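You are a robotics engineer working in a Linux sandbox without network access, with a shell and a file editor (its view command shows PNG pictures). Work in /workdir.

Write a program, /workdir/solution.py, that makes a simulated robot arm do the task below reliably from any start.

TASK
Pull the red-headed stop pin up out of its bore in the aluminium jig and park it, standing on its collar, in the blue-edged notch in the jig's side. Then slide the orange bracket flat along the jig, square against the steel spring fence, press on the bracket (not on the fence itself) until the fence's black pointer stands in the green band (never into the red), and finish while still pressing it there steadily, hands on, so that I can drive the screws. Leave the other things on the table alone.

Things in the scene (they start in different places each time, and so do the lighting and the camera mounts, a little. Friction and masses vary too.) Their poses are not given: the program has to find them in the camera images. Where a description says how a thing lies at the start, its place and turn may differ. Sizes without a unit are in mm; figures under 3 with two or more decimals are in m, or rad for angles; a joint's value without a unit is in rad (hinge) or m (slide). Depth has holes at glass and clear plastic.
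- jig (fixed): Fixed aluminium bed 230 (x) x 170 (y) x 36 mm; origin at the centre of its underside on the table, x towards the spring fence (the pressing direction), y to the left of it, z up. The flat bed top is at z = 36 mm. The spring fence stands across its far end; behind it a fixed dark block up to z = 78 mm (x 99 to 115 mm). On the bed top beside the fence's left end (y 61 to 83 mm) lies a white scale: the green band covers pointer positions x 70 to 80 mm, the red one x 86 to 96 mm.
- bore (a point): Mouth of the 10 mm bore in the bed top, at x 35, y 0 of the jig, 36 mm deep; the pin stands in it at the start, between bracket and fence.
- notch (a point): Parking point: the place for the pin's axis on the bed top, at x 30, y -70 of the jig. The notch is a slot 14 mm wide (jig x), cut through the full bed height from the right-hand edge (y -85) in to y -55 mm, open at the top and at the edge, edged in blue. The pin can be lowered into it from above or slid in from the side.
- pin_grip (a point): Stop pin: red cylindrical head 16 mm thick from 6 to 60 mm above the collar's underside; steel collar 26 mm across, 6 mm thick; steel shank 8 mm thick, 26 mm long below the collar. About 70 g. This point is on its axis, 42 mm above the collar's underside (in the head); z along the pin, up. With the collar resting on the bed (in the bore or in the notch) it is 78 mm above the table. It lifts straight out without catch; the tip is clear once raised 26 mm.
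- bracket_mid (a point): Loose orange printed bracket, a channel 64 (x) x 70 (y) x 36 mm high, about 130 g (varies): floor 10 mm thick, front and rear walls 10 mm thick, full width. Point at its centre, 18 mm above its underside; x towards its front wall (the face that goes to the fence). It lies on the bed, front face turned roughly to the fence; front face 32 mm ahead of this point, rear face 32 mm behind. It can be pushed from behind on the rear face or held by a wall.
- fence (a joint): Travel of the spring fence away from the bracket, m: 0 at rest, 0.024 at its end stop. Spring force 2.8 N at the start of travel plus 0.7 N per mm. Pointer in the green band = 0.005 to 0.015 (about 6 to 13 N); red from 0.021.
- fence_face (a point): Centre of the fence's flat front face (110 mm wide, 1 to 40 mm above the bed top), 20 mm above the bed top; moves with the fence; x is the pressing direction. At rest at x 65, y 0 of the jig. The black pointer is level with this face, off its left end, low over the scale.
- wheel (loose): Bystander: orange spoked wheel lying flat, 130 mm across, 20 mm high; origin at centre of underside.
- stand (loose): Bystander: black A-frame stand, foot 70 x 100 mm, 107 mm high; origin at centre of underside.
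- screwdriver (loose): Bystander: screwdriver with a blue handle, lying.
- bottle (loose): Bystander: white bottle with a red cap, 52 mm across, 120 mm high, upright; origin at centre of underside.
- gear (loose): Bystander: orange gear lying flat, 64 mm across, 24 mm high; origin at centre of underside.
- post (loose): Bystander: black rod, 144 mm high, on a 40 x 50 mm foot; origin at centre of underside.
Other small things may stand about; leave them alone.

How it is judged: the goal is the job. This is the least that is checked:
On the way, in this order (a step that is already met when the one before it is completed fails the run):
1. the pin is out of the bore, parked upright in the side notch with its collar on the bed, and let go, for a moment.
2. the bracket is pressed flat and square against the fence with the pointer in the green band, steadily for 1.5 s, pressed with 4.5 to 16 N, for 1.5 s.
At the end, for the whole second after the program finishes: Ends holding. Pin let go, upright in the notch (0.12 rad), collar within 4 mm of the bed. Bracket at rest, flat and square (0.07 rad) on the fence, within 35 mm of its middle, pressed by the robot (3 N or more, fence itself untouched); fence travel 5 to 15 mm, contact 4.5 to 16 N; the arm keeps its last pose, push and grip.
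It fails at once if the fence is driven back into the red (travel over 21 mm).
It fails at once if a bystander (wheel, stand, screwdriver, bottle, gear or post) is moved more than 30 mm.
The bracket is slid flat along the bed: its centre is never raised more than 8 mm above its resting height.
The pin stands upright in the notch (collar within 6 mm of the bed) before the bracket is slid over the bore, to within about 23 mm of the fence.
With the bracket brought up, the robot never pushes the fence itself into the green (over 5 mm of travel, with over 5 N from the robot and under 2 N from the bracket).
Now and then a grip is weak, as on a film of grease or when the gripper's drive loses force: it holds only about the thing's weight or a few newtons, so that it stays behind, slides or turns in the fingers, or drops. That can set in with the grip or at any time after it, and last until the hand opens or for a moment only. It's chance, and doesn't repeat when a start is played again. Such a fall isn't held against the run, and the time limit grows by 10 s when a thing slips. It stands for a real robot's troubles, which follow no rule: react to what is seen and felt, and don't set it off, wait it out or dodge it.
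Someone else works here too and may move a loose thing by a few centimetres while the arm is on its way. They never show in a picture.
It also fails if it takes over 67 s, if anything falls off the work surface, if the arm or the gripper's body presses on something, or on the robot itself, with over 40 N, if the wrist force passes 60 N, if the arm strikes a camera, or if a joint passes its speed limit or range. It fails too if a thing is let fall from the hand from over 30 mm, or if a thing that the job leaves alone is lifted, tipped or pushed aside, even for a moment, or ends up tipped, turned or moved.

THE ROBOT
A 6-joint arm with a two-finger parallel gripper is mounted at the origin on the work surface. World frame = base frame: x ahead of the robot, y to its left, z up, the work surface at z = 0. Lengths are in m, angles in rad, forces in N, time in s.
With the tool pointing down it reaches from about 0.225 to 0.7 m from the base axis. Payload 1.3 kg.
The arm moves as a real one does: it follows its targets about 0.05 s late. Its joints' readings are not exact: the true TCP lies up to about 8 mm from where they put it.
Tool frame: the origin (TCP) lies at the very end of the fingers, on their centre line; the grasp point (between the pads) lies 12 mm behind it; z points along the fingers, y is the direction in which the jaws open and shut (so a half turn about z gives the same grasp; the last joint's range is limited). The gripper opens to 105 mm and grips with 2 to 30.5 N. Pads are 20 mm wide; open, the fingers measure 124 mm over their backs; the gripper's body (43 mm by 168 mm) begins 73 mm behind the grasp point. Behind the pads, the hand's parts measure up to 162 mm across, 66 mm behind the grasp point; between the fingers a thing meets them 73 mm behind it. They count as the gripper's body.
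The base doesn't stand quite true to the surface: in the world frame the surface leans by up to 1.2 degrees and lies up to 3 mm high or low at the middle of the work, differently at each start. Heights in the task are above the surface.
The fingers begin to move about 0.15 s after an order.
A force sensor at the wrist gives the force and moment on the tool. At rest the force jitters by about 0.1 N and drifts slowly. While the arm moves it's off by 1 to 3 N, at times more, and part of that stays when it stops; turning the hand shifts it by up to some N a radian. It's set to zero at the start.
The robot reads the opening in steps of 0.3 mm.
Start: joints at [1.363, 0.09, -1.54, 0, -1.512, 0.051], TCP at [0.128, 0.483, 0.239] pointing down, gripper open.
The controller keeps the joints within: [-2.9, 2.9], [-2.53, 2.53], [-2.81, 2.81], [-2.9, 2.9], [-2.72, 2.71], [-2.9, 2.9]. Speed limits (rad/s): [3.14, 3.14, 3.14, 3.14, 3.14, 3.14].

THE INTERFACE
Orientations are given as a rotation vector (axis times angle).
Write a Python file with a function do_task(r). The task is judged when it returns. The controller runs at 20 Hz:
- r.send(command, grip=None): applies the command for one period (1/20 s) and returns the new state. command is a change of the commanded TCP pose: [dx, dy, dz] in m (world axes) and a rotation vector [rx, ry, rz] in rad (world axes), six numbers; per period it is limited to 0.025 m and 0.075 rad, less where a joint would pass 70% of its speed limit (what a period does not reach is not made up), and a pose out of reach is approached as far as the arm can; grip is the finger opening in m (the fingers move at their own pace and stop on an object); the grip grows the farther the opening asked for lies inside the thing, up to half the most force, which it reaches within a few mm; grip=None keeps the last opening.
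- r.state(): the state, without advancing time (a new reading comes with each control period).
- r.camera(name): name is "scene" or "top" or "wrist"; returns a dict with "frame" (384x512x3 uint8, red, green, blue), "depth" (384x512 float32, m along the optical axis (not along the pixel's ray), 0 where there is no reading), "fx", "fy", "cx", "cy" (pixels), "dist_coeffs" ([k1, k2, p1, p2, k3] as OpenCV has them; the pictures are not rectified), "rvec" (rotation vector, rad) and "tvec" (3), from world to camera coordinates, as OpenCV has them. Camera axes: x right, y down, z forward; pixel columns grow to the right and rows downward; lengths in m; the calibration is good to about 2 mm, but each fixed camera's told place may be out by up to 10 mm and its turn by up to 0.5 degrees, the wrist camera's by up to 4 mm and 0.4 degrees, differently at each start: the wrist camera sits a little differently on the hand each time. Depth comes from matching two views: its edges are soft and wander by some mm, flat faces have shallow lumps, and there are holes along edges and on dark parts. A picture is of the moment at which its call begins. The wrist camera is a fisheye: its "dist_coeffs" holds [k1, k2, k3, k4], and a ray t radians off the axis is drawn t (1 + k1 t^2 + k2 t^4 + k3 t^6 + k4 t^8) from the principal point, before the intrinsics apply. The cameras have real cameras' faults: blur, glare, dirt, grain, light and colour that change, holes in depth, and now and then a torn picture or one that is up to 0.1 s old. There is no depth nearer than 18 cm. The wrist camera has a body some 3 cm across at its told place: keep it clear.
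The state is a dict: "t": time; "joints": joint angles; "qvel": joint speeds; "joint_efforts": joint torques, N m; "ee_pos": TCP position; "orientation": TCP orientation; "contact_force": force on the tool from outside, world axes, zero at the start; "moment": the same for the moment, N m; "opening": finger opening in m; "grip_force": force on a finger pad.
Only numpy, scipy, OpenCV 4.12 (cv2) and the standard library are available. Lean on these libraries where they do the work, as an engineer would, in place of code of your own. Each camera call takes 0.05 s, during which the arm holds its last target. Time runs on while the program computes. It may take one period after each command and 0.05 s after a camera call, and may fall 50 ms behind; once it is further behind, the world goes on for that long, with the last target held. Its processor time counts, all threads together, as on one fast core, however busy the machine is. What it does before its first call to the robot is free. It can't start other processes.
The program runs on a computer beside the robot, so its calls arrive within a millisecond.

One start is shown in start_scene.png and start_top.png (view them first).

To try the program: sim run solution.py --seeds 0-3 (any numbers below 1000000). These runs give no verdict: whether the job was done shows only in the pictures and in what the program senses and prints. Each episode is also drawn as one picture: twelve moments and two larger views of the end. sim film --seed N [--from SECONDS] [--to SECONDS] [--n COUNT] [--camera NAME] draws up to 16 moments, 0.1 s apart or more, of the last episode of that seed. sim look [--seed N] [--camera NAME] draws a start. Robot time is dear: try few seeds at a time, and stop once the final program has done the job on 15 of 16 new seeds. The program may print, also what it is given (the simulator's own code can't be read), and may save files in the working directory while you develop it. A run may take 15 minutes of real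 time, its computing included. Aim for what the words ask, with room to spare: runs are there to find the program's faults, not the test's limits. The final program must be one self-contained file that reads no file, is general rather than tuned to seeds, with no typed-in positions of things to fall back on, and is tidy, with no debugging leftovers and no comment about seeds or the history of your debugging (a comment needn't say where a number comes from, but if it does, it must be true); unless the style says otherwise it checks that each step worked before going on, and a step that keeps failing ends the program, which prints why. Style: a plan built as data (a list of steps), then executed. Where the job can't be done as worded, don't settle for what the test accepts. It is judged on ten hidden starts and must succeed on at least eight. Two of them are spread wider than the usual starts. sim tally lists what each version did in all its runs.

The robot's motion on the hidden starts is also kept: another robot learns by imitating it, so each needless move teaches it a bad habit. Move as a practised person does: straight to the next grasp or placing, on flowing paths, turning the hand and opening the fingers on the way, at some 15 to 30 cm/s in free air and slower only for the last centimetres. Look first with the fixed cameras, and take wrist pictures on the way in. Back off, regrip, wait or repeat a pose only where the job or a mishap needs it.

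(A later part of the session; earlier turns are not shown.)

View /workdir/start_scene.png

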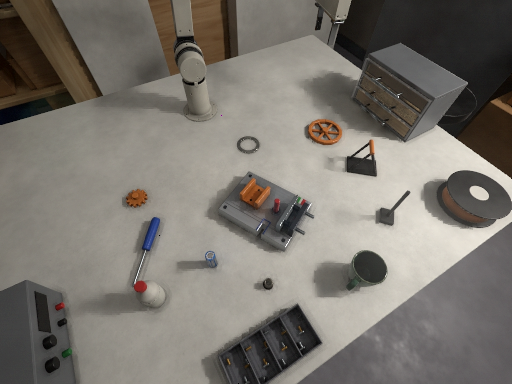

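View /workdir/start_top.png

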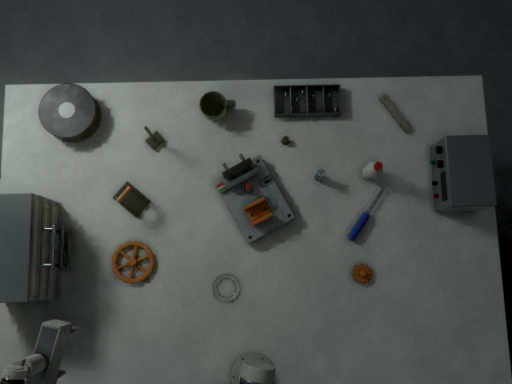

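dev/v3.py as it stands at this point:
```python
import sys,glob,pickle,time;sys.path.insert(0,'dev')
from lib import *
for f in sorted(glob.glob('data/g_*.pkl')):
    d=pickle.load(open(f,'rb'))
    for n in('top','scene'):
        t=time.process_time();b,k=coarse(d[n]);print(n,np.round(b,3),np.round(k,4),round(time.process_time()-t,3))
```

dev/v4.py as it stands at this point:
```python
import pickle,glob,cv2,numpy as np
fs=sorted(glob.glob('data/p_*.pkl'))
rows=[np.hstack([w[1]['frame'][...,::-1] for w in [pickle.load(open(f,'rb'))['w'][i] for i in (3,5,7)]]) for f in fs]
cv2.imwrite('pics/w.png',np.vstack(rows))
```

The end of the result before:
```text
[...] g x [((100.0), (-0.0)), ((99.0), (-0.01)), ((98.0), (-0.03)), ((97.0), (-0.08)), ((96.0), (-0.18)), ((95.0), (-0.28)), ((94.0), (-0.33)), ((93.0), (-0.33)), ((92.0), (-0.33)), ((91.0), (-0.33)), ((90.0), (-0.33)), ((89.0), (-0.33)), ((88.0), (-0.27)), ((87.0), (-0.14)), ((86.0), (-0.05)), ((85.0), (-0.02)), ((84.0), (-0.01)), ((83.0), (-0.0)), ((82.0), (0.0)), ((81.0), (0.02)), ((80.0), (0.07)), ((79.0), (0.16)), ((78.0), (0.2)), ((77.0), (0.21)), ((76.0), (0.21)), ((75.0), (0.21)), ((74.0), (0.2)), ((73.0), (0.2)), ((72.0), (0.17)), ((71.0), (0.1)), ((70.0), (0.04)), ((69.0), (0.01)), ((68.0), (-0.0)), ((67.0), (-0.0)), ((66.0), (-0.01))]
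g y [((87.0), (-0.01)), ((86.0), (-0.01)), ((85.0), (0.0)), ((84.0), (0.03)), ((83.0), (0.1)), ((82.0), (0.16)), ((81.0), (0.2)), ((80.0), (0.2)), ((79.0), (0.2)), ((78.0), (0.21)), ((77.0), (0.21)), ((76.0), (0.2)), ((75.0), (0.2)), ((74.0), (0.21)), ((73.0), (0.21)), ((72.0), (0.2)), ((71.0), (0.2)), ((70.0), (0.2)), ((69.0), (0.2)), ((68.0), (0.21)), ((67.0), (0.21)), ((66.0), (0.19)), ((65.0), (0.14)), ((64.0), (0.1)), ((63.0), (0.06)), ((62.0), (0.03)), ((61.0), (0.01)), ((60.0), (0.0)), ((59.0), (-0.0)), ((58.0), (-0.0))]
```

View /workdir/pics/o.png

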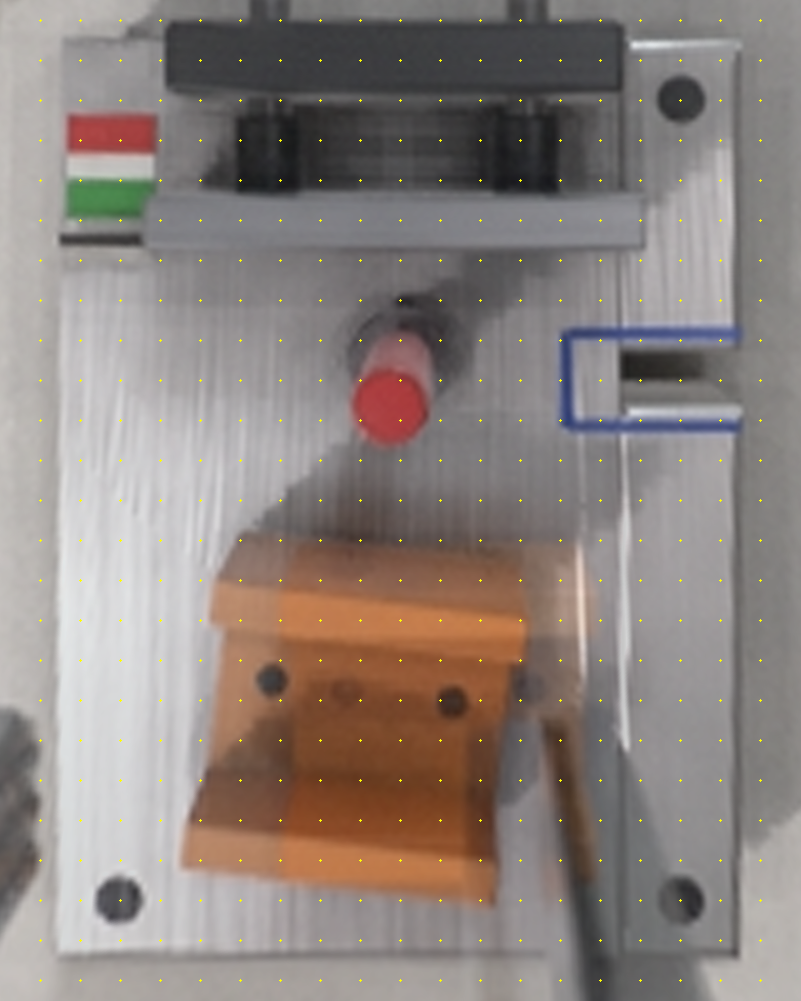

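```bash
cd /workdir; cat > solution.py <<'E'
"""Park the stop pin in the jig's notch, then press the bracket against the spring fence.

The fixed cameras find the jig roughly; the wrist camera refines it on the way in.
The bracket is pushed from behind with both fingers, so that it can square itself
on the fence. The job is the list PLAN at the end of the file.

Units are m, rad, N and s. The "bed" frame is the jig's frame raised to the bed top.
"""
import functools
from dataclasses import dataclass
from typing import Callable, Optional

import cv2
import numpy as np
from scipy.ndimage import uniform_filter1d
from scipy.optimize import least_squares
from scipy.spatial.transform import Rotation as Rot

cv2.setNumThreads(1)

# The things, in the bed frame. Boxes are (x0, x1, y0, y1).
BED_HEIGHT = 0.036
JIG_RELIEF = [((-0.115, 0.115, -0.085, 0.085), 0.0),
              ((0.065, 0.077, -0.055, 0.055), 0.040),
              ((0.099, 0.115, -0.050, 0.050), 0.042)]
SCREWS = [(0.1, -0.07), (-0.1, 0.07), (-0.1, -0.07)]
SCREW_RADIUS = 0.006
BLUE_LINES = [(0.017, 0.020, -0.085, -0.040), (0.040, 0.043, -0.085, -0.040),
              (0.017, 0.043, -0.043, -0.040)]
GREEN_BAND = (0.070, 0.080, 0.061, 0.083)
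RED_BAND = (0.086, 0.096, 0.061, 0.083)
BORE = np.array([0.035, 0.0])
NOTCH = np.array([0.030, -0.070])
FENCE_X = 0.065
HEAD_RADIUS, HEAD_BOTTOM, HEAD_TOP = 0.008, 0.006, 0.060
SHANK_LENGTH = 0.026
PIN_GRIP = 0.042
BRACKET_LENGTH, BRACKET_WIDTH, BRACKET_HEIGHT = 0.064, 0.070, 0.036

# The robot.
PERIOD = 0.05
PAD_DEPTH = 0.012
PAD_HALF_WIDTH = 0.010
ACCELERATION = 0.7
TURN_LENGTH = 0.2           # path length that one radian of turning counts for

# The way the job is done.
FAST, BRISK, SLOW, CREEP = 0.30, 0.16, 0.06, 0.02
OPENING = 0.042
GRIP_OPENING = 0.006
GRIP_HEIGHT = PIN_GRIP - PAD_DEPTH
LIFT = SHANK_LENGTH + 0.009
OVER_PIN = HEAD_TOP + 0.018
PUSH_HEIGHT = 0.014
PUSH_GAP = 0.012
TRAVEL_GOAL = 0.010
HOLD_TIME = 1.8


class StepFailed(Exception):
    """A step did not have the effect it should have had."""


# ---------------------------------------------------------------- geometry

class Frame:
    """A rigid transform; `a @ b` applies a to another frame or to points."""

    def __init__(self, rot, pos):
        self.rot, self.pos = rot, np.array(pos, float)

    @staticmethod
    def planar(x, y, z=0.0, yaw=0.0):
        return Frame(Rot.from_rotvec([0, 0, yaw]), [x, y, z])

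    def __matmul__(self, other):
        if isinstance(other, Frame):
            return Frame(self.rot * other.rot, self @ other.pos)
        return np.asarray(other) @ self.rot.as_matrix().T + self.pos

    def inv(self):
        return Frame(self.rot.inv(), -self.rot.inv().apply(self.pos))

    def towards(self, other, share):
        turn = Rot.from_rotvec(share * (other.rot * self.rot.inv()).as_rotvec())
        return Frame(turn * self.rot, self.pos + share * (other.pos - self.pos))

    @property
    def yaw(self):
        m = self.rot.as_matrix()
        return np.arctan2(m[1, 0], m[0, 0])


# The "hand" frame is the tool frame turned over, so that its z points up like the bed's.
FLIP = Frame(Rot.from_rotvec([np.pi, 0, 0]), [0, 0, 0])


def hand_pose(state):
    return Frame(Rot.from_rotvec(state["orientation"]), state["ee_pos"]) @ FLIP


def grid(centre, half_size, cell):
    """x and y of a raster's cells; x grows with the column and y with the row."""
    nx, ny = np.rint(np.asarray(half_size) / cell).astype(int)
    return np.meshgrid(centre[0] + cell * np.arange(-nx, nx + 1),
                       centre[1] + cell * np.arange(-ny, ny + 1))


def draw_box(x, y, box, soft):
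    """Share of each cell that a box with edges of width `soft` covers."""
    def cover(v, low, high):
        return np.clip(np.minimum(v - low, high - v) / soft + 0.5, 0, 1)
    return cover(x, *box[:2]) * cover(y, *box[2:])


# ---------------------------------------------------------------- seeing

@functools.cache
def pixel_rays(fx, fy, cx, cy, dist):
    """Rays of unit depth through every second pixel."""
    pixels = np.dstack(np.meshgrid(np.arange(0, 512.0, 2), np.arange(0, 384.0, 2)))
    undistort = cv2.fisheye.undistortPoints if len(dist) == 4 else cv2.undistortPoints
    k = np.array([[fx, 0, cx], [0, fy, cy], [0, 0, 1]])
    xy = undistort(pixels.reshape(-1, 1, 2), k, np.array(dist)).reshape(-1, 2)
    return np.c_[xy, np.ones(len(xy))]


class Picture:
    """A camera's picture, with the camera's and the hand's pose."""

    def __init__(self, raw, hand):
        self.rgb, self.depth = raw["frame"], raw["depth"]
        self.lens = raw["fx"], raw["fy"], raw["cx"], raw["cy"], tuple(raw["dist_coeffs"])
        self.pose = Frame(Rot.from_rotvec(raw["rvec"]), raw["tvec"]).inv()
        self.hand = hand

    def cloud(self, frame):
        """The depth readings as points in `frame`."""
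        depth = self.depth[::2, ::2].ravel()
        return frame.inv() @ self.pose @ (pixel_rays(*self.lens) * depth[:, None])[depth > 0]

    def colours(self, frame, x, y, z):
        """The wrist camera's colours at a raster of points given in `frame`."""
        fx, fy, cx, cy, dist = self.lens
        points = np.dstack(np.broadcast_arrays(x, y, z))
        p = self.pose.inv() @ frame @ points.reshape(-1, 3)
        k = np.array([[fx, 0, cx], [0, fy, cy], [0, 0, 1]])
        uv = cv2.fisheye.distortPoints((p[:, :2] / p[:, 2:])[:, None], k, np.array(dist))
        uv = uv.reshape(*points.shape[:2], 2).astype(np.float32)
        return cv2.remap(self.rgb, uv, None, cv2.INTER_LINEAR).astype(np.float32)

    @functools.cached_property
    def white(self):
        """The light's colour, from the table and the jig, which are both grey."""
        patch = self.rgb[20:280:4, 100:412:4].reshape(-1, 3) + 1.0
        return np.median(patch / patch.mean(axis=1, keepdims=True), axis=0)

    def chroma(self, frame, x, y, z):
        """Red, green and blue as shares of the brightness, under white light."""
        rgb = self.colours(frame, x, y, z) / self.white + 3
        return np.moveaxis(rgb / rgb.sum(axis=-1, keepdims=True), -1, 0).astype(np.float32)


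def is_orange(r, g, b):
    return (r - b > 0.17) & (g - b > 0.2 * (r - b))


def is_red(r, g, b):
    return (r - g > 0.08) & (g - b < 0.2 * (r - b))


def fit_plane(points, tolerances):
    """The frame that lies in the points' main, nearly level plane."""
    design = np.c_[points[:, :2], np.ones(len(points))]
    k = np.array([0, 0, np.median(points[:, 2])])
    for tolerance in tolerances:
        near = abs(points[:, 2] - design @ k) < tolerance
        k = np.linalg.lstsq(design[near], points[near, 2], rcond=None)[0]
    return Frame(Rot.from_rotvec([k[1], -k[0], 0]), [0, 0, k[2]])


def best_match(image, template):
    """Score and place of the best match, in cells from the image's centre."""
    scores = cv2.matchTemplate(image, template, cv2.TM_CCOEFF_NORMED)
    _, score, _, (col, row) = cv2.minMaxLoc(scores)

    def peak(line, i):
        if not 0 < i < len(line) - 1:
            return i - (len(line) - 1) / 2
        a, b, c = line[i - 1:i + 2]
        return i - (len(line) - 1) / 2 + (c - a) / (2 * (2 * b - a - c) + 1e-9)
    return score, np.array([peak(scores[row], col), peak(scores[:, col], row)])


RELIEF_CELL = 0.007


def relief_template(yaw):
    gx, gy = grid((0, 0), (0.155, 0.155), RELIEF_CELL)
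    x, y = gx * np.cos(yaw) + gy * np.sin(yaw), gy * np.cos(yaw) - gx * np.sin(yaw)
    heights = sum((top or BED_HEIGHT) * draw_box(x, y, box, RELIEF_CELL) for box, top in JIG_RELIEF)
    return cv2.GaussianBlur(heights.astype(np.float32), (0, 0), 0.8)


def match_relief(points, centre, half_size, yaws):
    """Score and pose of the jig's shape among points whose z is their height over the table."""
    shape = grid(centre, half_size, RELIEF_CELL)[0].shape
    cells = np.rint((points[:, :2] - centre) / RELIEF_CELL).astype(int) + np.array(shape[::-1]) // 2
    inside = np.all((cells >= 0) & (cells < shape[::-1]), axis=1)
    index = cells[inside, 1] * shape[1] + cells[inside, 0]
    count, total = (
        cv2.GaussianBlur(np.bincount(index, w, np.prod(shape)).reshape(shape).astype(np.float32), (0, 0), 0.8)
        for w in (None, np.clip(points[inside, 2], 0, 0.08)))
    heights = total / (count + 1e-3)
    matches = [(*best_match(heights, relief_template(yaw)), yaw) for yaw in yaws]
    score, place, yaw = max(matches, key=lambda match: match[0])
    return score, Frame.planar(*(centre + place * RELIEF_CELL), BED_HEIGHT, yaw)


def find_bed(picture):
    """Score and rough pose of the bed, from a fixed camera's depth."""
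    centre, half_size = np.array([0.5, 0.0]), np.array([0.42, 0.58])
    points = picture.cloud(Frame.planar(0, 0))
    points = points[np.all(abs(points - [*centre, 0]) < [*half_size, 0.2], axis=1)]
    table = fit_plane(points[::5], (0.025, 0.012, 0.008))
    points = table.inv() @ points
    _, bed = match_relief(points, centre, half_size, np.radians(np.arange(-180, 180, 15)))
    score, bed = match_relief(points, bed.pos[:2], (0.19, 0.19), bed.yaw + np.radians(np.arange(-12, 13)))
    return score, table @ bed


MARK_CELL = 0.001
MARK_SEARCH = 0.012


def bed_marks():
    """The flat marks on the bed, as (centre, half size, what they look like, template)."""
    def mark(centre, half_size, look, draw):
        template = draw(*grid(centre, half_size, MARK_CELL)).astype(np.float32)
        return np.array(centre), np.array(half_size), look, cv2.GaussianBlur(template, (0, 0), 0.8)

    def boxes(x, y, items):
        return np.max([draw_box(x, y, box, MARK_CELL) for box in items], axis=0)

    def screw(sx, sy):
        return mark((sx, sy), (0.009, 0.009), lambda pic, *at: pic.colours(*at).mean(axis=-1),
                    lambda x, y: np.clip((np.hypot(x - sx, y - sy) - SCREW_RADIUS) / MARK_CELL + 0.5, 0, 1))

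    def contrast(more, less):
        return lambda pic, *at: np.subtract(*pic.chroma(*at)[[more, less]])

    return [mark((0.030, -0.058), (0.018, 0.024), contrast(2, 0), lambda x, y: boxes(x, y, BLUE_LINES)),
            mark((0.083, 0.078), (0.018, 0.010), contrast(0, 1),
                 lambda x, y: 1.5 * boxes(x, y, [RED_BAND]) - boxes(x, y, [GREEN_BAND])),
            *(screw(*place) for place in SCREWS)]


BED_MARKS = bed_marks()


def refine_bed(picture, bed):
    """The bed's pose from a wrist picture: its plane from depth, the rest from its marks."""
    points = picture.cloud(bed)
    points = points[np.all(abs(points) < [0.19, 0.19, 0.08], axis=1)]
    top = points[np.all(abs(points) < [0.10, 0.07, 0.022], axis=1)]
    if len(top) < 300:
        return None
    level = fit_plane(top, (0.005, 0.003, 0.0015))
    _, shift = match_relief(level.inv() @ points + [0, 0, BED_HEIGHT], np.zeros(2), (0.19, 0.19), [0.0])
    bed = bed @ level @ Frame.planar(*shift.pos[:2])

    nominal, seen = [], []
    for centre, half_size, look, template in BED_MARKS:
        image = look(picture, bed, *grid(centre, half_size + MARK_SEARCH, MARK_CELL), 0.0)
        score, place = best_match(image, template)
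        if score > 0.65:
            nominal.append(centre)
            seen.append(centre + place * MARK_CELL)
    if len(seen) < 3:
        return None
    nominal, seen = np.array(nominal), np.array(seen)
    fit, agree = cv2.estimateAffinePartial2D(nominal, seen, ransacReprojThreshold=0.0015)
    if fit is None or agree.sum() < 3 or abs(np.hypot(*fit[:, 0]) - 1) > 0.025:
        return None
    return bed @ Frame.planar(*fit[:, 2], 0, np.arctan2(fit[1, 0], fit[0, 0]))


def footprint(picture, frame, colour, heights, centre, half_size, cell):
    """Outline of an upright prism: where its colour is seen both at its foot and at its top."""
    x, y = grid(centre, half_size, cell)
    both = np.ones(x.shape, np.uint8)
    for z in heights:
        mask = cv2.morphologyEx(colour(*picture.chroma(frame, x, y, z)).astype(np.uint8),
                                cv2.MORPH_OPEN, np.ones((3, 3), np.uint8))
        outlines = cv2.findContours(mask, cv2.RETR_EXTERNAL, cv2.CHAIN_APPROX_SIMPLE)[0]
        if not outlines:
            return None
        hull = cv2.convexHull(max(outlines, key=cv2.contourArea))
        both &= cv2.fillConvexPoly(np.zeros_like(mask), hull, 1)
    if both.sum() < 10:
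        return None
    return np.c_[x[both > 0], y[both > 0]].astype(np.float32)


def find_bracket(picture, bed, near, reach):
    """The bracket's pose in the bed frame, or None if no shape of its size is seen."""
    cell = 0.001
    outline = footprint(picture, bed, is_orange, (0, BRACKET_HEIGHT), near, (reach, reach), cell)
    if outline is None:
        return None
    centre, size, angle = cv2.minAreaRect(outline)
    quarter_turns = round(angle / 90)
    length, width = np.roll(size, quarter_turns) + cell
    if abs(length - BRACKET_LENGTH) > 0.005 or abs(width - BRACKET_WIDTH) > 0.006:
        return None
    return Frame.planar(*centre, 0, np.radians(angle - 90 * quarter_turns))


def find_standing_pin(picture, bed, near):
    """Where the pin stands upright on its collar close to `near`, or None."""
    cell = 0.0008
    outline = footprint(picture, bed, is_red, (HEAD_BOTTOM, HEAD_TOP), near, (0.045, 0.045), cell)
    if outline is None or not 0.5 < len(outline) * cell ** 2 / (np.pi * HEAD_RADIUS ** 2) < 1.6:
        return None
    return outline.mean(axis=0)


def head_bearings(picture):
    """Angles from straight down under which the wrist camera sees the held pin's two ends."""
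    eye = (picture.hand.inv() @ picture.pose).pos
    bearing, y = np.meshgrid(np.arange(0.15, 0.85, 0.002), np.arange(-0.016, 0.0161, 0.0008))
    red = is_red(*picture.chroma(picture.hand, eye[0] - eye[2] * np.tan(bearing), y, 0.0))
    mask = cv2.morphologyEx(red.astype(np.uint8), cv2.MORPH_OPEN, np.ones((4, 4), np.uint8))
    ends = bearing[mask > 0]
    return np.array([ends.min(), ends.max()]) if len(ends) > 200 else None


def pin_shift(picture, bearings_at_grip):
    """How far the pin has slid down in the fingers and how far its tip has swung along x."""
    bearings = head_bearings(picture)
    if bearings is None:
        return None
    eye = (picture.hand.inv() @ picture.pose).pos

    def predict(slide, tilt):
        x = np.array([HEAD_RADIUS, -HEAD_RADIUS])
        z = np.array([HEAD_BOTTOM, HEAD_TOP]) - PIN_GRIP - slide
        x, z = x * np.cos(tilt) - z * np.sin(tilt), z * np.cos(tilt) + x * np.sin(tilt)
        return np.arctan2(eye[0] - x, eye[2] - PAD_DEPTH - z)

    change = bearings - bearings_at_grip
    slide, tilt = least_squares(lambda p: predict(*p) - predict(0, 0) - change, [0, 0], method="lm").x
    return slide, (PIN_GRIP + SHANK_LENGTH + slide) * np.sin(tilt)


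# ---------------------------------------------------------------- moving

@dataclass
class Waypoint:
    pose: Frame
    speed: float            # top speed on the way to it
    blend: float = 0.0      # the corner is rounded from this far before to this far after it


def via(xy, z, speed, blend=0.0, yaw=0.0):
    return Waypoint(Frame.planar(*xy, z, yaw), speed, blend)


def trajectory(start, waypoints):
    """Poses, one per half period, along the waypoints with rounded corners and smooth speed."""
    corners = np.array([np.r_[pose.pos, TURN_LENGTH * pose.rot.as_rotvec()]
                        for pose in [start] + [w.pose for w in waypoints]])
    legs = np.diff(corners, axis=0)
    lengths = np.linalg.norm(legs, axis=1) + 1e-9
    u = np.linspace(0, 1, 31)[1:, None]
    path, caps = [corners[:1]], [[0.0]]
    for i, w in enumerate(waypoints):
        here, corner = path[-1][-1], corners[i + 1]
        last = i == len(waypoints) - 1
        blend = 0 if last else min(w.blend, 0.9 * np.linalg.norm(corner - here), 0.9 * lengths[i + 1])
        enter = corner - blend * legs[i] / lengths[i]
        path.append(here + u * (enter - here))
        caps.append(np.full(len(u), w.speed))
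        if blend:
            leave = corner + blend * legs[i + 1] / lengths[i + 1]
            path.append((1 - u) ** 2 * enter + 2 * u * (1 - u) * corner + u ** 2 * leave)
            caps.append(np.linspace(w.speed, waypoints[i + 1].speed, len(u)))
    path, speed = np.vstack(path), np.concatenate(caps)

    steps = np.diff(path, axis=0)
    ds = np.linalg.norm(steps, axis=1) + 1e-9
    bend = np.linalg.norm(np.diff(steps / ds[:, None], axis=0), axis=1) / ds[1:]
    speed[1:-1] = np.minimum(speed[1:-1], np.sqrt(ACCELERATION / (bend + 1e-9)))
    speed[-1] = 0
    for i in range(len(ds)):
        speed[i + 1] = min(speed[i + 1], np.sqrt(speed[i] ** 2 + 2 * ACCELERATION * ds[i]))
    for i in reversed(range(len(ds))):
        speed[i] = min(speed[i], np.sqrt(speed[i + 1] ** 2 + 2 * ACCELERATION * ds[i]))
    times = np.r_[0, np.cumsum(2 * ds / (speed[:-1] + speed[1:]))]

    ticks = np.arange(-PERIOD, times[-1] + 1.5 * PERIOD, PERIOD / 2)
    samples = np.column_stack([np.interp(ticks, times, column) for column in path.T])
    return uniform_filter1d(samples, 5, axis=0, mode="nearest")


class Arm:
    """Commands hand poses and keeps the latest readings."""

    def __init__(self, robot):
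        self.robot = robot
        self.state = robot.state()
        self.target = hand_pose(self.state)
        self.forces = [self.state["contact_force"]]
        self.zero = np.zeros(3)

    @property
    def hand(self):
        return hand_pose(self.state)

    @property
    def force(self):
        """Force on the hand since the last tare, in the hand's axes."""
        return self.target.rot.inv().apply(self.forces[-1] - self.zero)

    def tare(self):
        self.zero = np.mean(self.forces[-3:], axis=0)

    def step(self, target=None, grip=None):
        target = target or self.target
        share = min(1, 0.024 / (np.linalg.norm(target.pos - self.target.pos) + 1e-9),
                    0.074 / ((target.rot * self.target.rot.inv()).magnitude() + 1e-9))
        target = self.target.towards(target, share)
        turn = (target.rot * self.target.rot.inv()).as_rotvec()
        self.state = self.robot.send(np.r_[target.pos - self.target.pos, turn], grip)
        self.target = target
        self.forces.append(self.state["contact_force"])

    def look(self, camera="wrist"):
        hand = hand_pose(self.robot.state())
        picture = Picture(self.robot.camera(camera), hand)
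        self.state = self.robot.state()
        return picture

    def glide(self, anchor, waypoints, grip=None, look_when=None, see=None, stop_when=None):
        """Follow waypoints given in the frame anchor(), which may be corrected on the way.

        While look_when(hand's place in that frame) holds, wrist pictures are passed to see().
        Returns False if stop_when() ended the move early.
        """
        eased = smooth = anchor()
        samples = trajectory(smooth.inv() @ self.target, waypoints)
        index = last_look = 0
        while index < len(samples) - 1 or np.linalg.norm(smooth.pos - anchor().pos) > 0.0003:
            index += 2
            place = samples[min(index, len(samples) - 1), :3]
            looking = see and index - last_look >= 8 and index < len(samples) and look_when(place)
            # The target stands still during a picture, so it is sent half a period ahead.
            sample = samples[min(index + bool(looking), len(samples) - 1)]
            eased = eased.towards(anchor(), 0.4)
            smooth = smooth.towards(eased, 0.4)
            self.step(smooth @ Frame(Rot.from_rotvec(sample[3:] / TURN_LENGTH), sample[:3]), grip)
            if looking:
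                see(self.look())
                last_look = index
                index += 2
            if stop_when and stop_when():
                return False
        return True


# ---------------------------------------------------------------- the steps

def median_frame(frames):
    """The middle of several close estimates of one pose."""
    offsets = [frames[-1].inv() @ frame for frame in frames]
    return frames[-1] @ Frame(Rot.from_rotvec(np.median([o.rot.as_rotvec() for o in offsets], axis=0)),
                              np.median([o.pos for o in offsets], axis=0))


class Job:
    """What is known about the scene, and the steps that act on it."""

    def __init__(self, robot):
        self.arm = Arm(robot)
        self.bed = None
        self.bed_sightings = []
        self.bracket = None
        self.bearings_at_grip = None
        self.grip_pose = None
        self.shift = (0.0, 0.0)

    def place(self):
        return (self.bed.inv() @ self.arm.target).pos

    def move(self, waypoints, **options):
        return self.arm.glide(lambda: self.bed, waypoints, **options)

    def find_jig(self):
        for camera in ("top", "scene"):
            score, self.bed = find_bed(self.arm.look(camera))
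            if score > 0.8:
                return
        raise StepFailed("the fixed cameras don't show the jig")

    def see_jig(self, picture):
        bed = refine_bed(picture, self.bed)
        if bed:
            self.bed_sightings.append(bed)
            self.bed = median_frame(self.bed_sightings[-3:])
        self.bracket = find_bracket(picture, self.bed, (-0.04, 0), 0.1) or self.bracket

    def reach_pin(self):
        self.move([via(BORE - (0.01, 0), 0.19, FAST, 0.09), via(BORE, OVER_PIN, BRISK, 0.01), via(BORE, GRIP_HEIGHT, 0.1)],
                  grip=OPENING, see=self.see_jig,
                  look_when=lambda p: np.hypot(*(p[:2] - BORE)) < 0.13 and p[2] > 0.07)

    def grip_pin(self):
        arm = self.arm
        arm.step(grip=GRIP_OPENING)
        arm.step()
        arm.tare()
        for _ in range(14):
            arm.step(arm.target @ Frame.planar(0, np.clip(0.0001 * arm.force[1], -0.001, 0.001)))
        self.bearings_at_grip = head_bearings(arm.look())
        self.grip_pose = self.place()

    def see_pin(self, picture):
        self.shift = pin_shift(picture, self.bearings_at_grip)

    def carry_pin(self):
        xy, z = self.grip_pose[:2], self.grip_pose[2]
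        goal = xy + NOTCH - BORE
        self.move([via(xy, z + LIFT, 0.1, 0.007), via(goal, z + LIFT, BRISK, 0.009), via(goal, z+.006, SLOW,.001),via(goal, z-.001, CREEP)],
                  see=self.see_pin, look_when=lambda p: True)
        for _ in range(8):
            self.arm.step(grip=OPENING)

    def see_bracket(self, picture):
        self.bracket = find_bracket(picture, self.bed, (-0.04, 0), 0.1) or self.bracket

    def reach_bracket(self):
        here = (self.bracket.inv() @ self.bed.inv() @ self.arm.target)
        behind = (-BRACKET_LENGTH / 2 - PAD_HALF_WIDTH - PUSH_GAP, 0)
        self.arm.glide(lambda: self.bed @ self.bracket,
                       [via(here.pos[:2], OVER_PIN + 0.012, BRISK, 0.025, here.yaw), via(behind, OVER_PIN + 0.01, FAST, 0.04),
                        via(behind, PUSH_HEIGHT, 0.1)], see=self.see_bracket, look_when=lambda p: p[0] < 0.06)

    def push(self):
        x = FENCE_X - BRACKET_LENGTH - PAD_HALF_WIDTH
        p = self.bracket @ np.array([-0.03, 0, 0])
        self.arm.tare()
        self.move([via(p[:2], PUSH_HEIGHT, SLOW, 0.01, self.bracket.yaw), via((x - 0.02, 0), PUSH_HEIGHT, SLOW, 0.01), via((x + TRAVEL_GOAL, 0), PUSH_HEIGHT, CREEP)],
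                  see=self.see_bracket, look_when=lambda p: True, stop_when=lambda: self.arm.force[0] < -13)
        for _ in range(5):
            for _ in range(7):
                self.arm.step()
            self.arm.look()


def do_task(r):
    job = Job(r)
    for step in (job.find_jig, job.reach_pin, job.grip_pin, job.carry_pin, job.reach_bracket, job.push):
        step()
E
cat > dev/rec.py <<'E'

# ---- development recorder
import pickle as _pk, time as _tm
class _Rec:
    def __init__(s,r): s.r=r;s.log=[];s.pics=[]
    def state(s): return s.r.state()
    def send(s,c,grip=None):
        st=s.r.send(c,grip);s.log.append((np.array(c),grip,st));return st
    def camera(s,n):
        st=s.r.state();c=s.r.camera(n);s.pics.append((n,st,c));return c
_orig=do_task
_jobs=[]
_init=Job.__init__
def _i(self,r): _init(self,r);_jobs.append(self)
Job.__init__=_i
_Wrap=lambda r:r
#HOOK
def do_task(r):
    R=_Rec(_Wrap(r))
    try: _orig(R)
    finally:
        b=_jobs[-1].bed;name='/workdir/data/r_%d.pkl'%int(_tm.time()*1000);print(name[9:])
        _pk.dump(dict(log=R.log,pics=R.pics,bed=(b.rot.as_rotvec(),b.pos)),open(name,'wb'))
E
cat > dev/run.sh <<'E'
cat solution.py dev/rec.py > dev/cur.py; sim run dev/cur.py --seeds $1
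E
cat > dev/v8.py <<'E'
import sys,glob,pickle,time;sys.path.insert(0,'.')
from solution import *
np.set_printoptions(suppress=True,precision=2,linewidth=200)
for f in sorted(glob.glob('data/g_*.pkl')):
    d=pickle.load(open(f,'rb'))
    for n in('top','scene'):
        t=time.process_time();s,b=find_bed(Picture(d[n],None));print(n,round(s,2),b.pos*1e3,np.degrees(b.yaw).round(1),round(time.process_time()-t,3),end='   ')
    print()
for f in sorted(glob.glob('data/p_*.pkl')):
    d=pickle.load(open(f,'rb'));j0=find_bed(Picture(d['top'],None))[1]
    ref=refine_bed(Picture(d['w'][3][1],None),j0)
    for i,(s,c) in enumerate(d['w']):
        t=time.process_time();p=Picture(c,hand_pose(s));j=refine_bed(p,j0);t1=time.process_time();b=find_bracket(p,j or ref,(-.04,0),.1);t2=time.process_time()
        print(i,j and ((ref.inv()@j).pos*1e3,np.degrees((ref.inv()@j).yaw).round(2)),b and (b.pos*1e3,np.degrees(b.yaw).round(1)),round(t1-t,3),round(t2-t1,3),find_standing_pin(p,j or ref,BORE)*1e3)
E
python dev/v8.py | sed 's/np.float64//g;s/array//g'
```

```text
top 0.94 [650.07 122.18  31.07] 27.0 0.036   scene 0.95 [652.27 108.44  30.58] 28.0 0.031   
top 0.96 [546.56 -28.88  37.68] -30.0 0.028   scene 0.95 [528.1  -27.29  49.3 ] -31.0 0.028   
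top 0.95 [645.54  66.1   23.14] -27.0 0.027   scene 0.96 [637.08  72.27  45.51] -26.0 0.028   
top 0.96 [585.46 -23.44  43.5 ] 7.0 0.03   scene 0.96 [575.82  -8.34  32.52] 6.0 0.03   
top 0.96 [596.09  35.87  42.94] -25.0 0.032   scene 0.95 [573.86  45.04  33.39] -25.0 0.03   
top 0.95 [530.87 -49.49  22.96] -14.0 0.027   scene 0.95 [519.82 -47.48  34.47] -12.0 0.027   
top 0.94 [584.   170.56  39.07] -18.0 0.036   scene 0.92 [573.24 177.12  43.56] -17.0 0.034   
top 0.94 [617.91 221.37  38.99] 18.0 0.028   scene 0.93 [616.3  227.06  27.71] 19.0 0.029   
top 0.96 [653.74  55.44  44.27] -8.0 0.031   scene 0.96 [651.37  65.88  44.22] -8.0 0.03   
top 0.94 [633.74 -19.81  30.02] 18.0 0.029   scene 0.96 [605.88 -12.98  32.16] 18.0 0.03   
0 (([ 1.62, -2.42,  0.38]), (-0.34)) (([-49.84,   3.76,   0.  ]), (-5.2)) 0.015 0.014 [34.79  0.78]
1 (([ 0.01, -0.74,  0.18]), (0.04)) (([-51.3 ,   3.66,   0.  ]), (-5.2)) 0.014 0.013 [35.88 -1.  ]
2 (([ 0.03, -0.18,  0.07]), (-0.06)) None 0.014 0.013 [32.73  0.73]
Traceback (most recent call last):
  File "/workdir/dev/v8.py", line 14, in <module>
    print(i,j and ((ref.inv()@j).pos*1e3,np.degrees((ref.inv()@j).yaw).round(2)),b and (b.pos*1e3,np.degrees(b.yaw).round(1)),round(t1-t,3),round(t2-t1,3),find_standing_pin(p,j or ref,BORE)*1e3)
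                                                                                                                                                           ~~~~~~~~~~~~~~~~~~~~~~~~~~~~~~~~~~^~~~
TypeError: unsupported operand type(s) for *: 'NoneType' and 'float'
```

```bash
cd /workdir; sed -i 's/find_standing_pin(p,j or ref,BORE)\*1e3/(lambda q:None if q is None else q*1e3)(find_standing_pin(p,j or ref,BORE))/' dev/v8.py; python dev/v8.py | tail -24| sed 's/np.float64//g;s/array//g'
cat > dev/v9.py <<'E'
import sys,glob,pickle,time;sys.path.insert(0,'.')
from solution import *
rows=[]
for f in sorted(glob.glob('data/p_*.pkl')):
    d=pickle.load(open(f,'rb'));row=[]
    for i in (3,5,7):
        p=Picture(d['w'][i][1],None);rgb=p.rgb/p.white+3;r,g,b=np.moveaxis(rgb/rgb.sum(2,keepdims=True),-1,0)
        im=p.rgb[...,::-1].copy();im[is_orange(r,g,b)]=(0,255,255);im[is_red(r,g,b)]=(255,0,255)
        row.append(cv2.resize(im[50:320,120:380],None,fx=2,fy=2))
    rows.append(np.hstack(row))
cv2.imwrite('pics/w.png',np.vstack(rows))
E
python dev/v9.py
```

View /workdir/pics/w.png

```text
0 (([ 1.62, -2.42,  0.38]), (-0.34)) (([-49.84,   3.76,   0.  ]), (-5.2)) 0.008 0.008 [34.79  0.78]
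1 (([ 0.01, -0.74,  0.18]), (0.04)) (([-51.3 ,   3.66,   0.  ]), (-5.2)) 0.008 0.007 [35.88 -1.  ]
2 (([ 0.03, -0.18,  0.07]), (-0.06)) None 0.008 0.007 [32.73  0.73]
3 (([0., 0., 0.]), (0.0)) (([-51.21,   3.16,   0.  ]), (-5.2)) 0.008 0.007 None
4 (([-0.18,  0.2 , -0.05]), (0.0)) (([-49.58,   3.59,   0.  ]), (-4.8)) 0.008 0.007 [34.8   0.15]
5 (([-0.04,  0.3 ,  0.04]), (-0.03)) None 0.008 0.007 [34.45  0.11]
6 (([0.47, 0.28, 0.09]), (0.17)) None 0.008 0.006 None
7 (([0.18, 0.06, 0.35]), (-0.06)) (([-51.61,   3.01,   0.  ]), (-5.0)) 0.008 0.007 [36.49  0.76]
0 (([-1.13, -0.26, -0.26]), (-0.17)) (([-44.5,  -9.5,   0. ]), (0.0)) 0.008 0.007 [36.28  0.14]
1 (([-0.1 , -0.51, -0.1 ]), (-0.28)) (([-44. ,  -8.5,   0. ]), (0.0)) 0.008 0.008 [36.28 -0.8 ]
2 (([-0.05, -0.1 , -0.03]), (-0.13)) None 0.008 0.007 [36.6  -0.22]
3 (([0., 0., 0.]), (0.0)) (([-42.5,  -9.5,   0. ]), (0.0)) 0.008 0.007 [36.84 -0.37]
4 (([-0.12,  0.04, -0.1 ]), (-0.02)) None 0.008 0.007 [37.58 -0.55]
5 (([-0.01, -0.01, -0.12]), (-0.09)) None 0.008 0.007 [37.39 -0.57]
6 (([0.1 , 0.08, 0.09]), (-0.15)) None 0.008 0.007 [38.03 -1.72]
7 (([ 0.44, -0.51,  0.28]), (-0.06)) (([-45. ,  -9.5,   0. ]), (0.0)) 0.008 0.007 [35.63 -0.04]
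0 (([ 0.4 , -1.11, -0.65]), (-0.2)) (([-43.21,   9.34,   0.  ]), (-7.1)) 0.012 0.012 [35.34 -0.05]
1 (([-0.04, -0.3 , -0.14]), (-0.06)) (([-45.05,   9.13,   0.  ]), (-7.1)) 0.012 0.011 [35.72 -0.62]
2 (([-0.  , -0.12, -0.01]), (-0.11)) None 0.013 0.012 [33.06  0.54]
3 (([0., 0., 0.]), (0.0)) None 0.013 0.011 [33.12  1.35]
4 (([-0.02, -0.3 , -0.08]), (-0.06)) (([-44.78,   8.33,   0.  ]), (-6.7)) 0.011 0.011 [34.55  0.32]
5 (([-0.01, -0.64, -0.13]), (-0.07)) None 0.012 0.012 [34.56  0.14]
6 (([ 0.54, -0.65,  0.5 ]), (0.0)) None 0.012 0.01 [35.02 -0.39]
7 None (([-44.93,   8.43,   0.  ]), (-7.0)) 0.012 0.011 [35.79  0.3 ]
```

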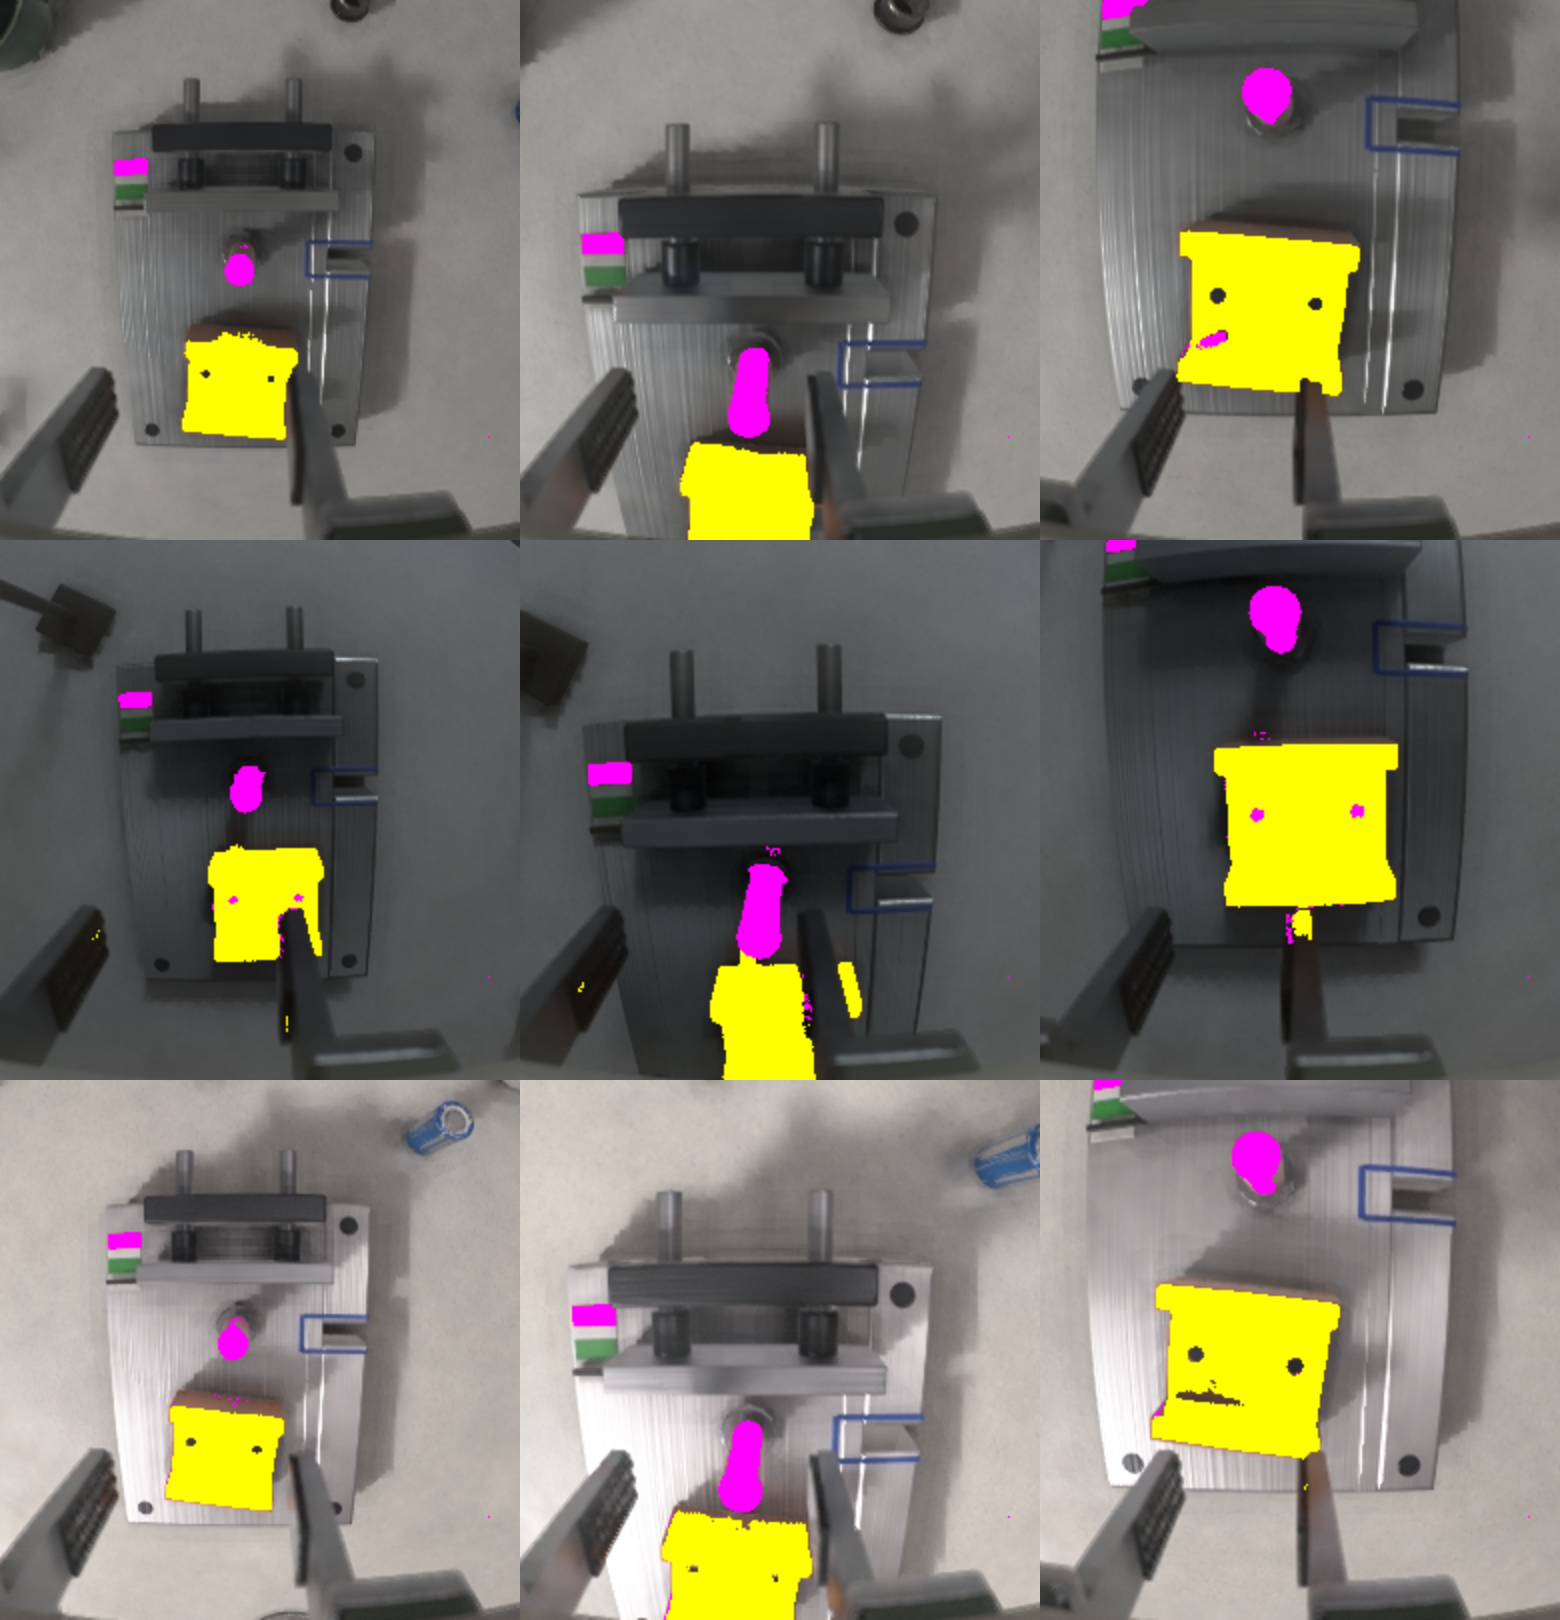

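```bash
cd /workdir; python - <<'E'
s=open('solution.py').read()
a=s.index('def footprint(');b=s.index('def head_bearings')
s=s[:a]+'''def largest_patch(picture, frame, colour, x, y, z):
    """Outline, in raster cells, of the largest patch of a colour, or None."""
    mask = colour(*picture.chroma(frame, x, y, z)).astype(np.uint8)
    mask = cv2.morphologyEx(mask, cv2.MORPH_OPEN, np.ones((4, 4), np.uint8), anchor=(-1, -1))
    outlines = cv2.findContours(mask, cv2.RETR_EXTERNAL, cv2.CHAIN_APPROX_NONE)[0]
    return max(outlines, key=cv2.contourArea)[:, 0] if outlines else None


def find_bracket(picture, bed):
    """The bracket's pose in the bed frame, fitted to its orange outline, or None."""
    x, y = grid((-0.025, 0), (0.125, 0.11), 0.001)
    outline = largest_patch(picture, bed, is_orange, x, y, BRACKET_HEIGHT)
    if outline is None or cv2.contourArea(outline) < 2500:
        return None
    top = np.c_[x[0, outline[:, 0]], y[outline[:, 1], 0]][::2]
    eye = (bed.inv() @ picture.pose).pos
    # Each point of the outline lies on an edge of the walls' tops, the floor or the underside.
    levels = np.array([eye[:2] + (top - eye[:2]) * (eye[2] - z) / (eye[2] - BRACKET_HEIGHT)
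                       for z in (BRACKET_HEIGHT, BRACKET_FLOOR, 0)])

    def misfit(pose):
        c, s = np.cos(pose[2]), np.sin(pose[2])
        local = (levels - pose[:2]) @ np.array([[c, -s], [s, c]])
        outside = (abs(local) - [BRACKET_LENGTH / 2, BRACKET_WIDTH / 2]).max(axis=-1)
        return np.take_along_axis(outside, abs(outside).argmin(axis=0)[None], axis=0)[0]

    centre, _, angle = cv2.minAreaRect(top.astype(np.float32))
    pose = [*centre, np.radians((angle + 45) % 90 - 45)]
    for scale in (0.003, 0.001):
        pose = least_squares(misfit, pose, loss="cauchy", f_scale=scale, x_scale=[1, 1, 30], max_nfev=10).x
    if np.mean(abs(misfit(pose)) < 0.0015) < 0.6:
        return None
    return Frame.planar(*pose[:2], 0, pose[2])


def find_standing_pin(picture, bed, near):
    """Where the pin stands upright on its collar close to `near`, or None.

    An upright head covers the same spot in the plane of its foot as in that of its top.
    """
    cell = 0.0008
    x, y = grid(near, (0.04, 0.04), cell)
    both = np.ones(x.shape, np.uint8)
    for z in (HEAD_BOTTOM, HEAD_TOP):
        outline = largest_patch(picture, bed, is_red, x, y, z)
        if outline is None:
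            return None
        both &= cv2.fillConvexPoly(np.zeros_like(both), cv2.convexHull(outline), 1)
    if not 0.5 < both.sum() * cell ** 2 / (np.pi * HEAD_RADIUS ** 2) < 1.6:
        return None
    return np.array([x[both > 0].mean(), y[both > 0].mean()])


'''+s[b:]
s=s.replace("np.ones((4, 4), np.uint8), anchor=(-1, -1))","np.ones((5, 5), np.uint8))").replace("np.ones((4, 4), np.uint8)","np.ones((5, 5), np.uint8)")
s=s.replace(", (-0.04, 0), 0.1)",")").replace("BRACKET_HEIGHT = 0.064, 0.070, 0.036\n","BRACKET_HEIGHT = 0.064, 0.070, 0.036\nBRACKET_FLOOR = 0.010\n")
open('solution.py','w').write(s)
E
sed -i 's/,(-.04,0),.1)/)/' dev/v8.py;python dev/v8.py | tail -24| sed 's/np.float64//g;s/array//g'; sh dev/run.sh 0-2
```

```text
0 (([ 1.62, -2.42,  0.38]), (-0.34)) (([-49.7 ,   3.71,   0.  ]), (-4.5)) 0.009 0.015 [34.8   0.66]
1 (([ 0.01, -0.74,  0.18]), (0.04)) (([-48.46,   2.9 ,   0.  ]), (-4.6)) 0.009 0.012 [35.96 -0.87]
2 (([ 0.03, -0.18,  0.07]), (-0.06)) (([-48. ,   3.4,   0. ]), (-4.3)) 0.009 0.013 [32.91  0.74]
3 (([0., 0., 0.]), (0.0)) (([-47.88,   3.9 ,   0.  ]), (-4.7)) 0.009 0.012 None
4 (([-0.18,  0.2 , -0.05]), (0.0)) (([-47.29,   3.01,   0.  ]), (-5.3)) 0.009 0.013 [34.96  0.14]
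5 (([-0.04,  0.3 ,  0.04]), (-0.03)) (([-24.9 ,   7.48,   0.  ]), (-0.9)) 0.009 0.013 [34.29  0.14]
6 (([0.47, 0.28, 0.09]), (0.17)) None 0.009 0.007 None
7 (([0.18, 0.06, 0.35]), (-0.06)) (([-48.63,   3.22,   0.  ]), (-5.3)) 0.009 0.012 [36.49  0.75]
0 (([-1.13, -0.26, -0.26]), (-0.17)) (([-42.46,  -9.16,   0.  ]), (1.2)) 0.008 0.012 [36.14 -0.03]
1 (([-0.1 , -0.51, -0.1 ]), (-0.28)) (([-43.12,  -8.65,   0.  ]), (2.4)) 0.009 0.012 [36.08 -1.16]
2 (([-0.05, -0.1 , -0.03]), (-0.13)) None 0.009 0.013 [36.6  -0.22]
3 (([0., 0., 0.]), (0.0)) (([-41.64,  -8.66,   0.  ]), (1.6)) 0.008 0.01 [36.81 -0.29]
4 (([-0.12,  0.04, -0.1 ]), (-0.02)) (([-43.06,  -9.27,   0.  ]), (-0.1)) 0.008 0.011 [37.43 -0.53]
5 (([-0.01, -0.01, -0.12]), (-0.09)) None 0.009 0.011 [37.39 -0.53]
6 (([0.1 , 0.08, 0.09]), (-0.15)) (([-35.92, -13.05,   0.  ]), (-4.1)) 0.008 0.012 [38.16 -1.7 ]
7 (([ 0.44, -0.51,  0.28]), (-0.06)) (([-43.45,  -9.61,   0.  ]), (0.1)) 0.009 0.01 [35.63 -0.04]
0 (([ 0.4 , -1.11, -0.65]), (-0.2)) (([-44.05,  10.16,   0.  ]), (-7.2)) 0.009 0.013 [35.48 -0.07]
1 (([-0.04, -0.3 , -0.14]), (-0.06)) (([-42.84,   7.87,   0.  ]), (-6.2)) 0.009 0.011 [35.76 -0.74]
2 (([-0.  , -0.12, -0.01]), (-0.11)) (([-42.22,   8.48,   0.  ]), (-6.5)) 0.008 0.01 [33.06  0.54]
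3 (([0., 0., 0.]), (0.0)) (([-41.88,   8.47,   0.  ]), (-7.3)) 0.009 0.011 None
4 (([-0.02, -0.3 , -0.08]), (-0.06)) (([-41.03,   8.2 ,   0.  ]), (-7.7)) 0.009 0.011 [34.55  0.32]
5 (([-0.01, -0.64, -0.13]), (-0.07)) None 0.009 0.02 [34.4   0.15]
6 (([ 0.54, -0.65,  0.5 ]), (0.0)) None 0.009 0.006 [35.02 -0.39]
7 None (([-42.52,   7.37,   0.  ]), (-8.6)) 0.009 0.011 [35.83  0.48]
seed 0: ran (15.4 s)
  peaks (forces smoothed over 0.04 s; joint_speed as a share of its limit): {'wrist_N': 9.23, 'joint_speed': 0.33}
  printed:
    data/r_1799217667087.pkl
seed 1: ran (15.02 s, 0.12 s of it while the program computed)
  peaks (forces smoothed over 0.04 s; joint_speed as a share of its limit): {'wrist_N': 9.52, 'joint_speed': 0.55}
  printed:
    data/r_1799217666376.pkl
seed 2: ran (15.69 s, 0.09 s of it while the program computed)
  peaks (forces smoothed over 0.04 s; joint_speed as a share of its limit): {'wrist_N': 8.34, 'joint_speed': 0.27}
  printed:
    data/r_1799217666548.pkl
seed 0 drawn, picture: /workdir/pics/film_16_0.png
seed 1 drawn, picture: /workdir/pics/film_16_1.png
seed 2 drawn, picture: /workdir/pics/film_16_2.png
3 run
```

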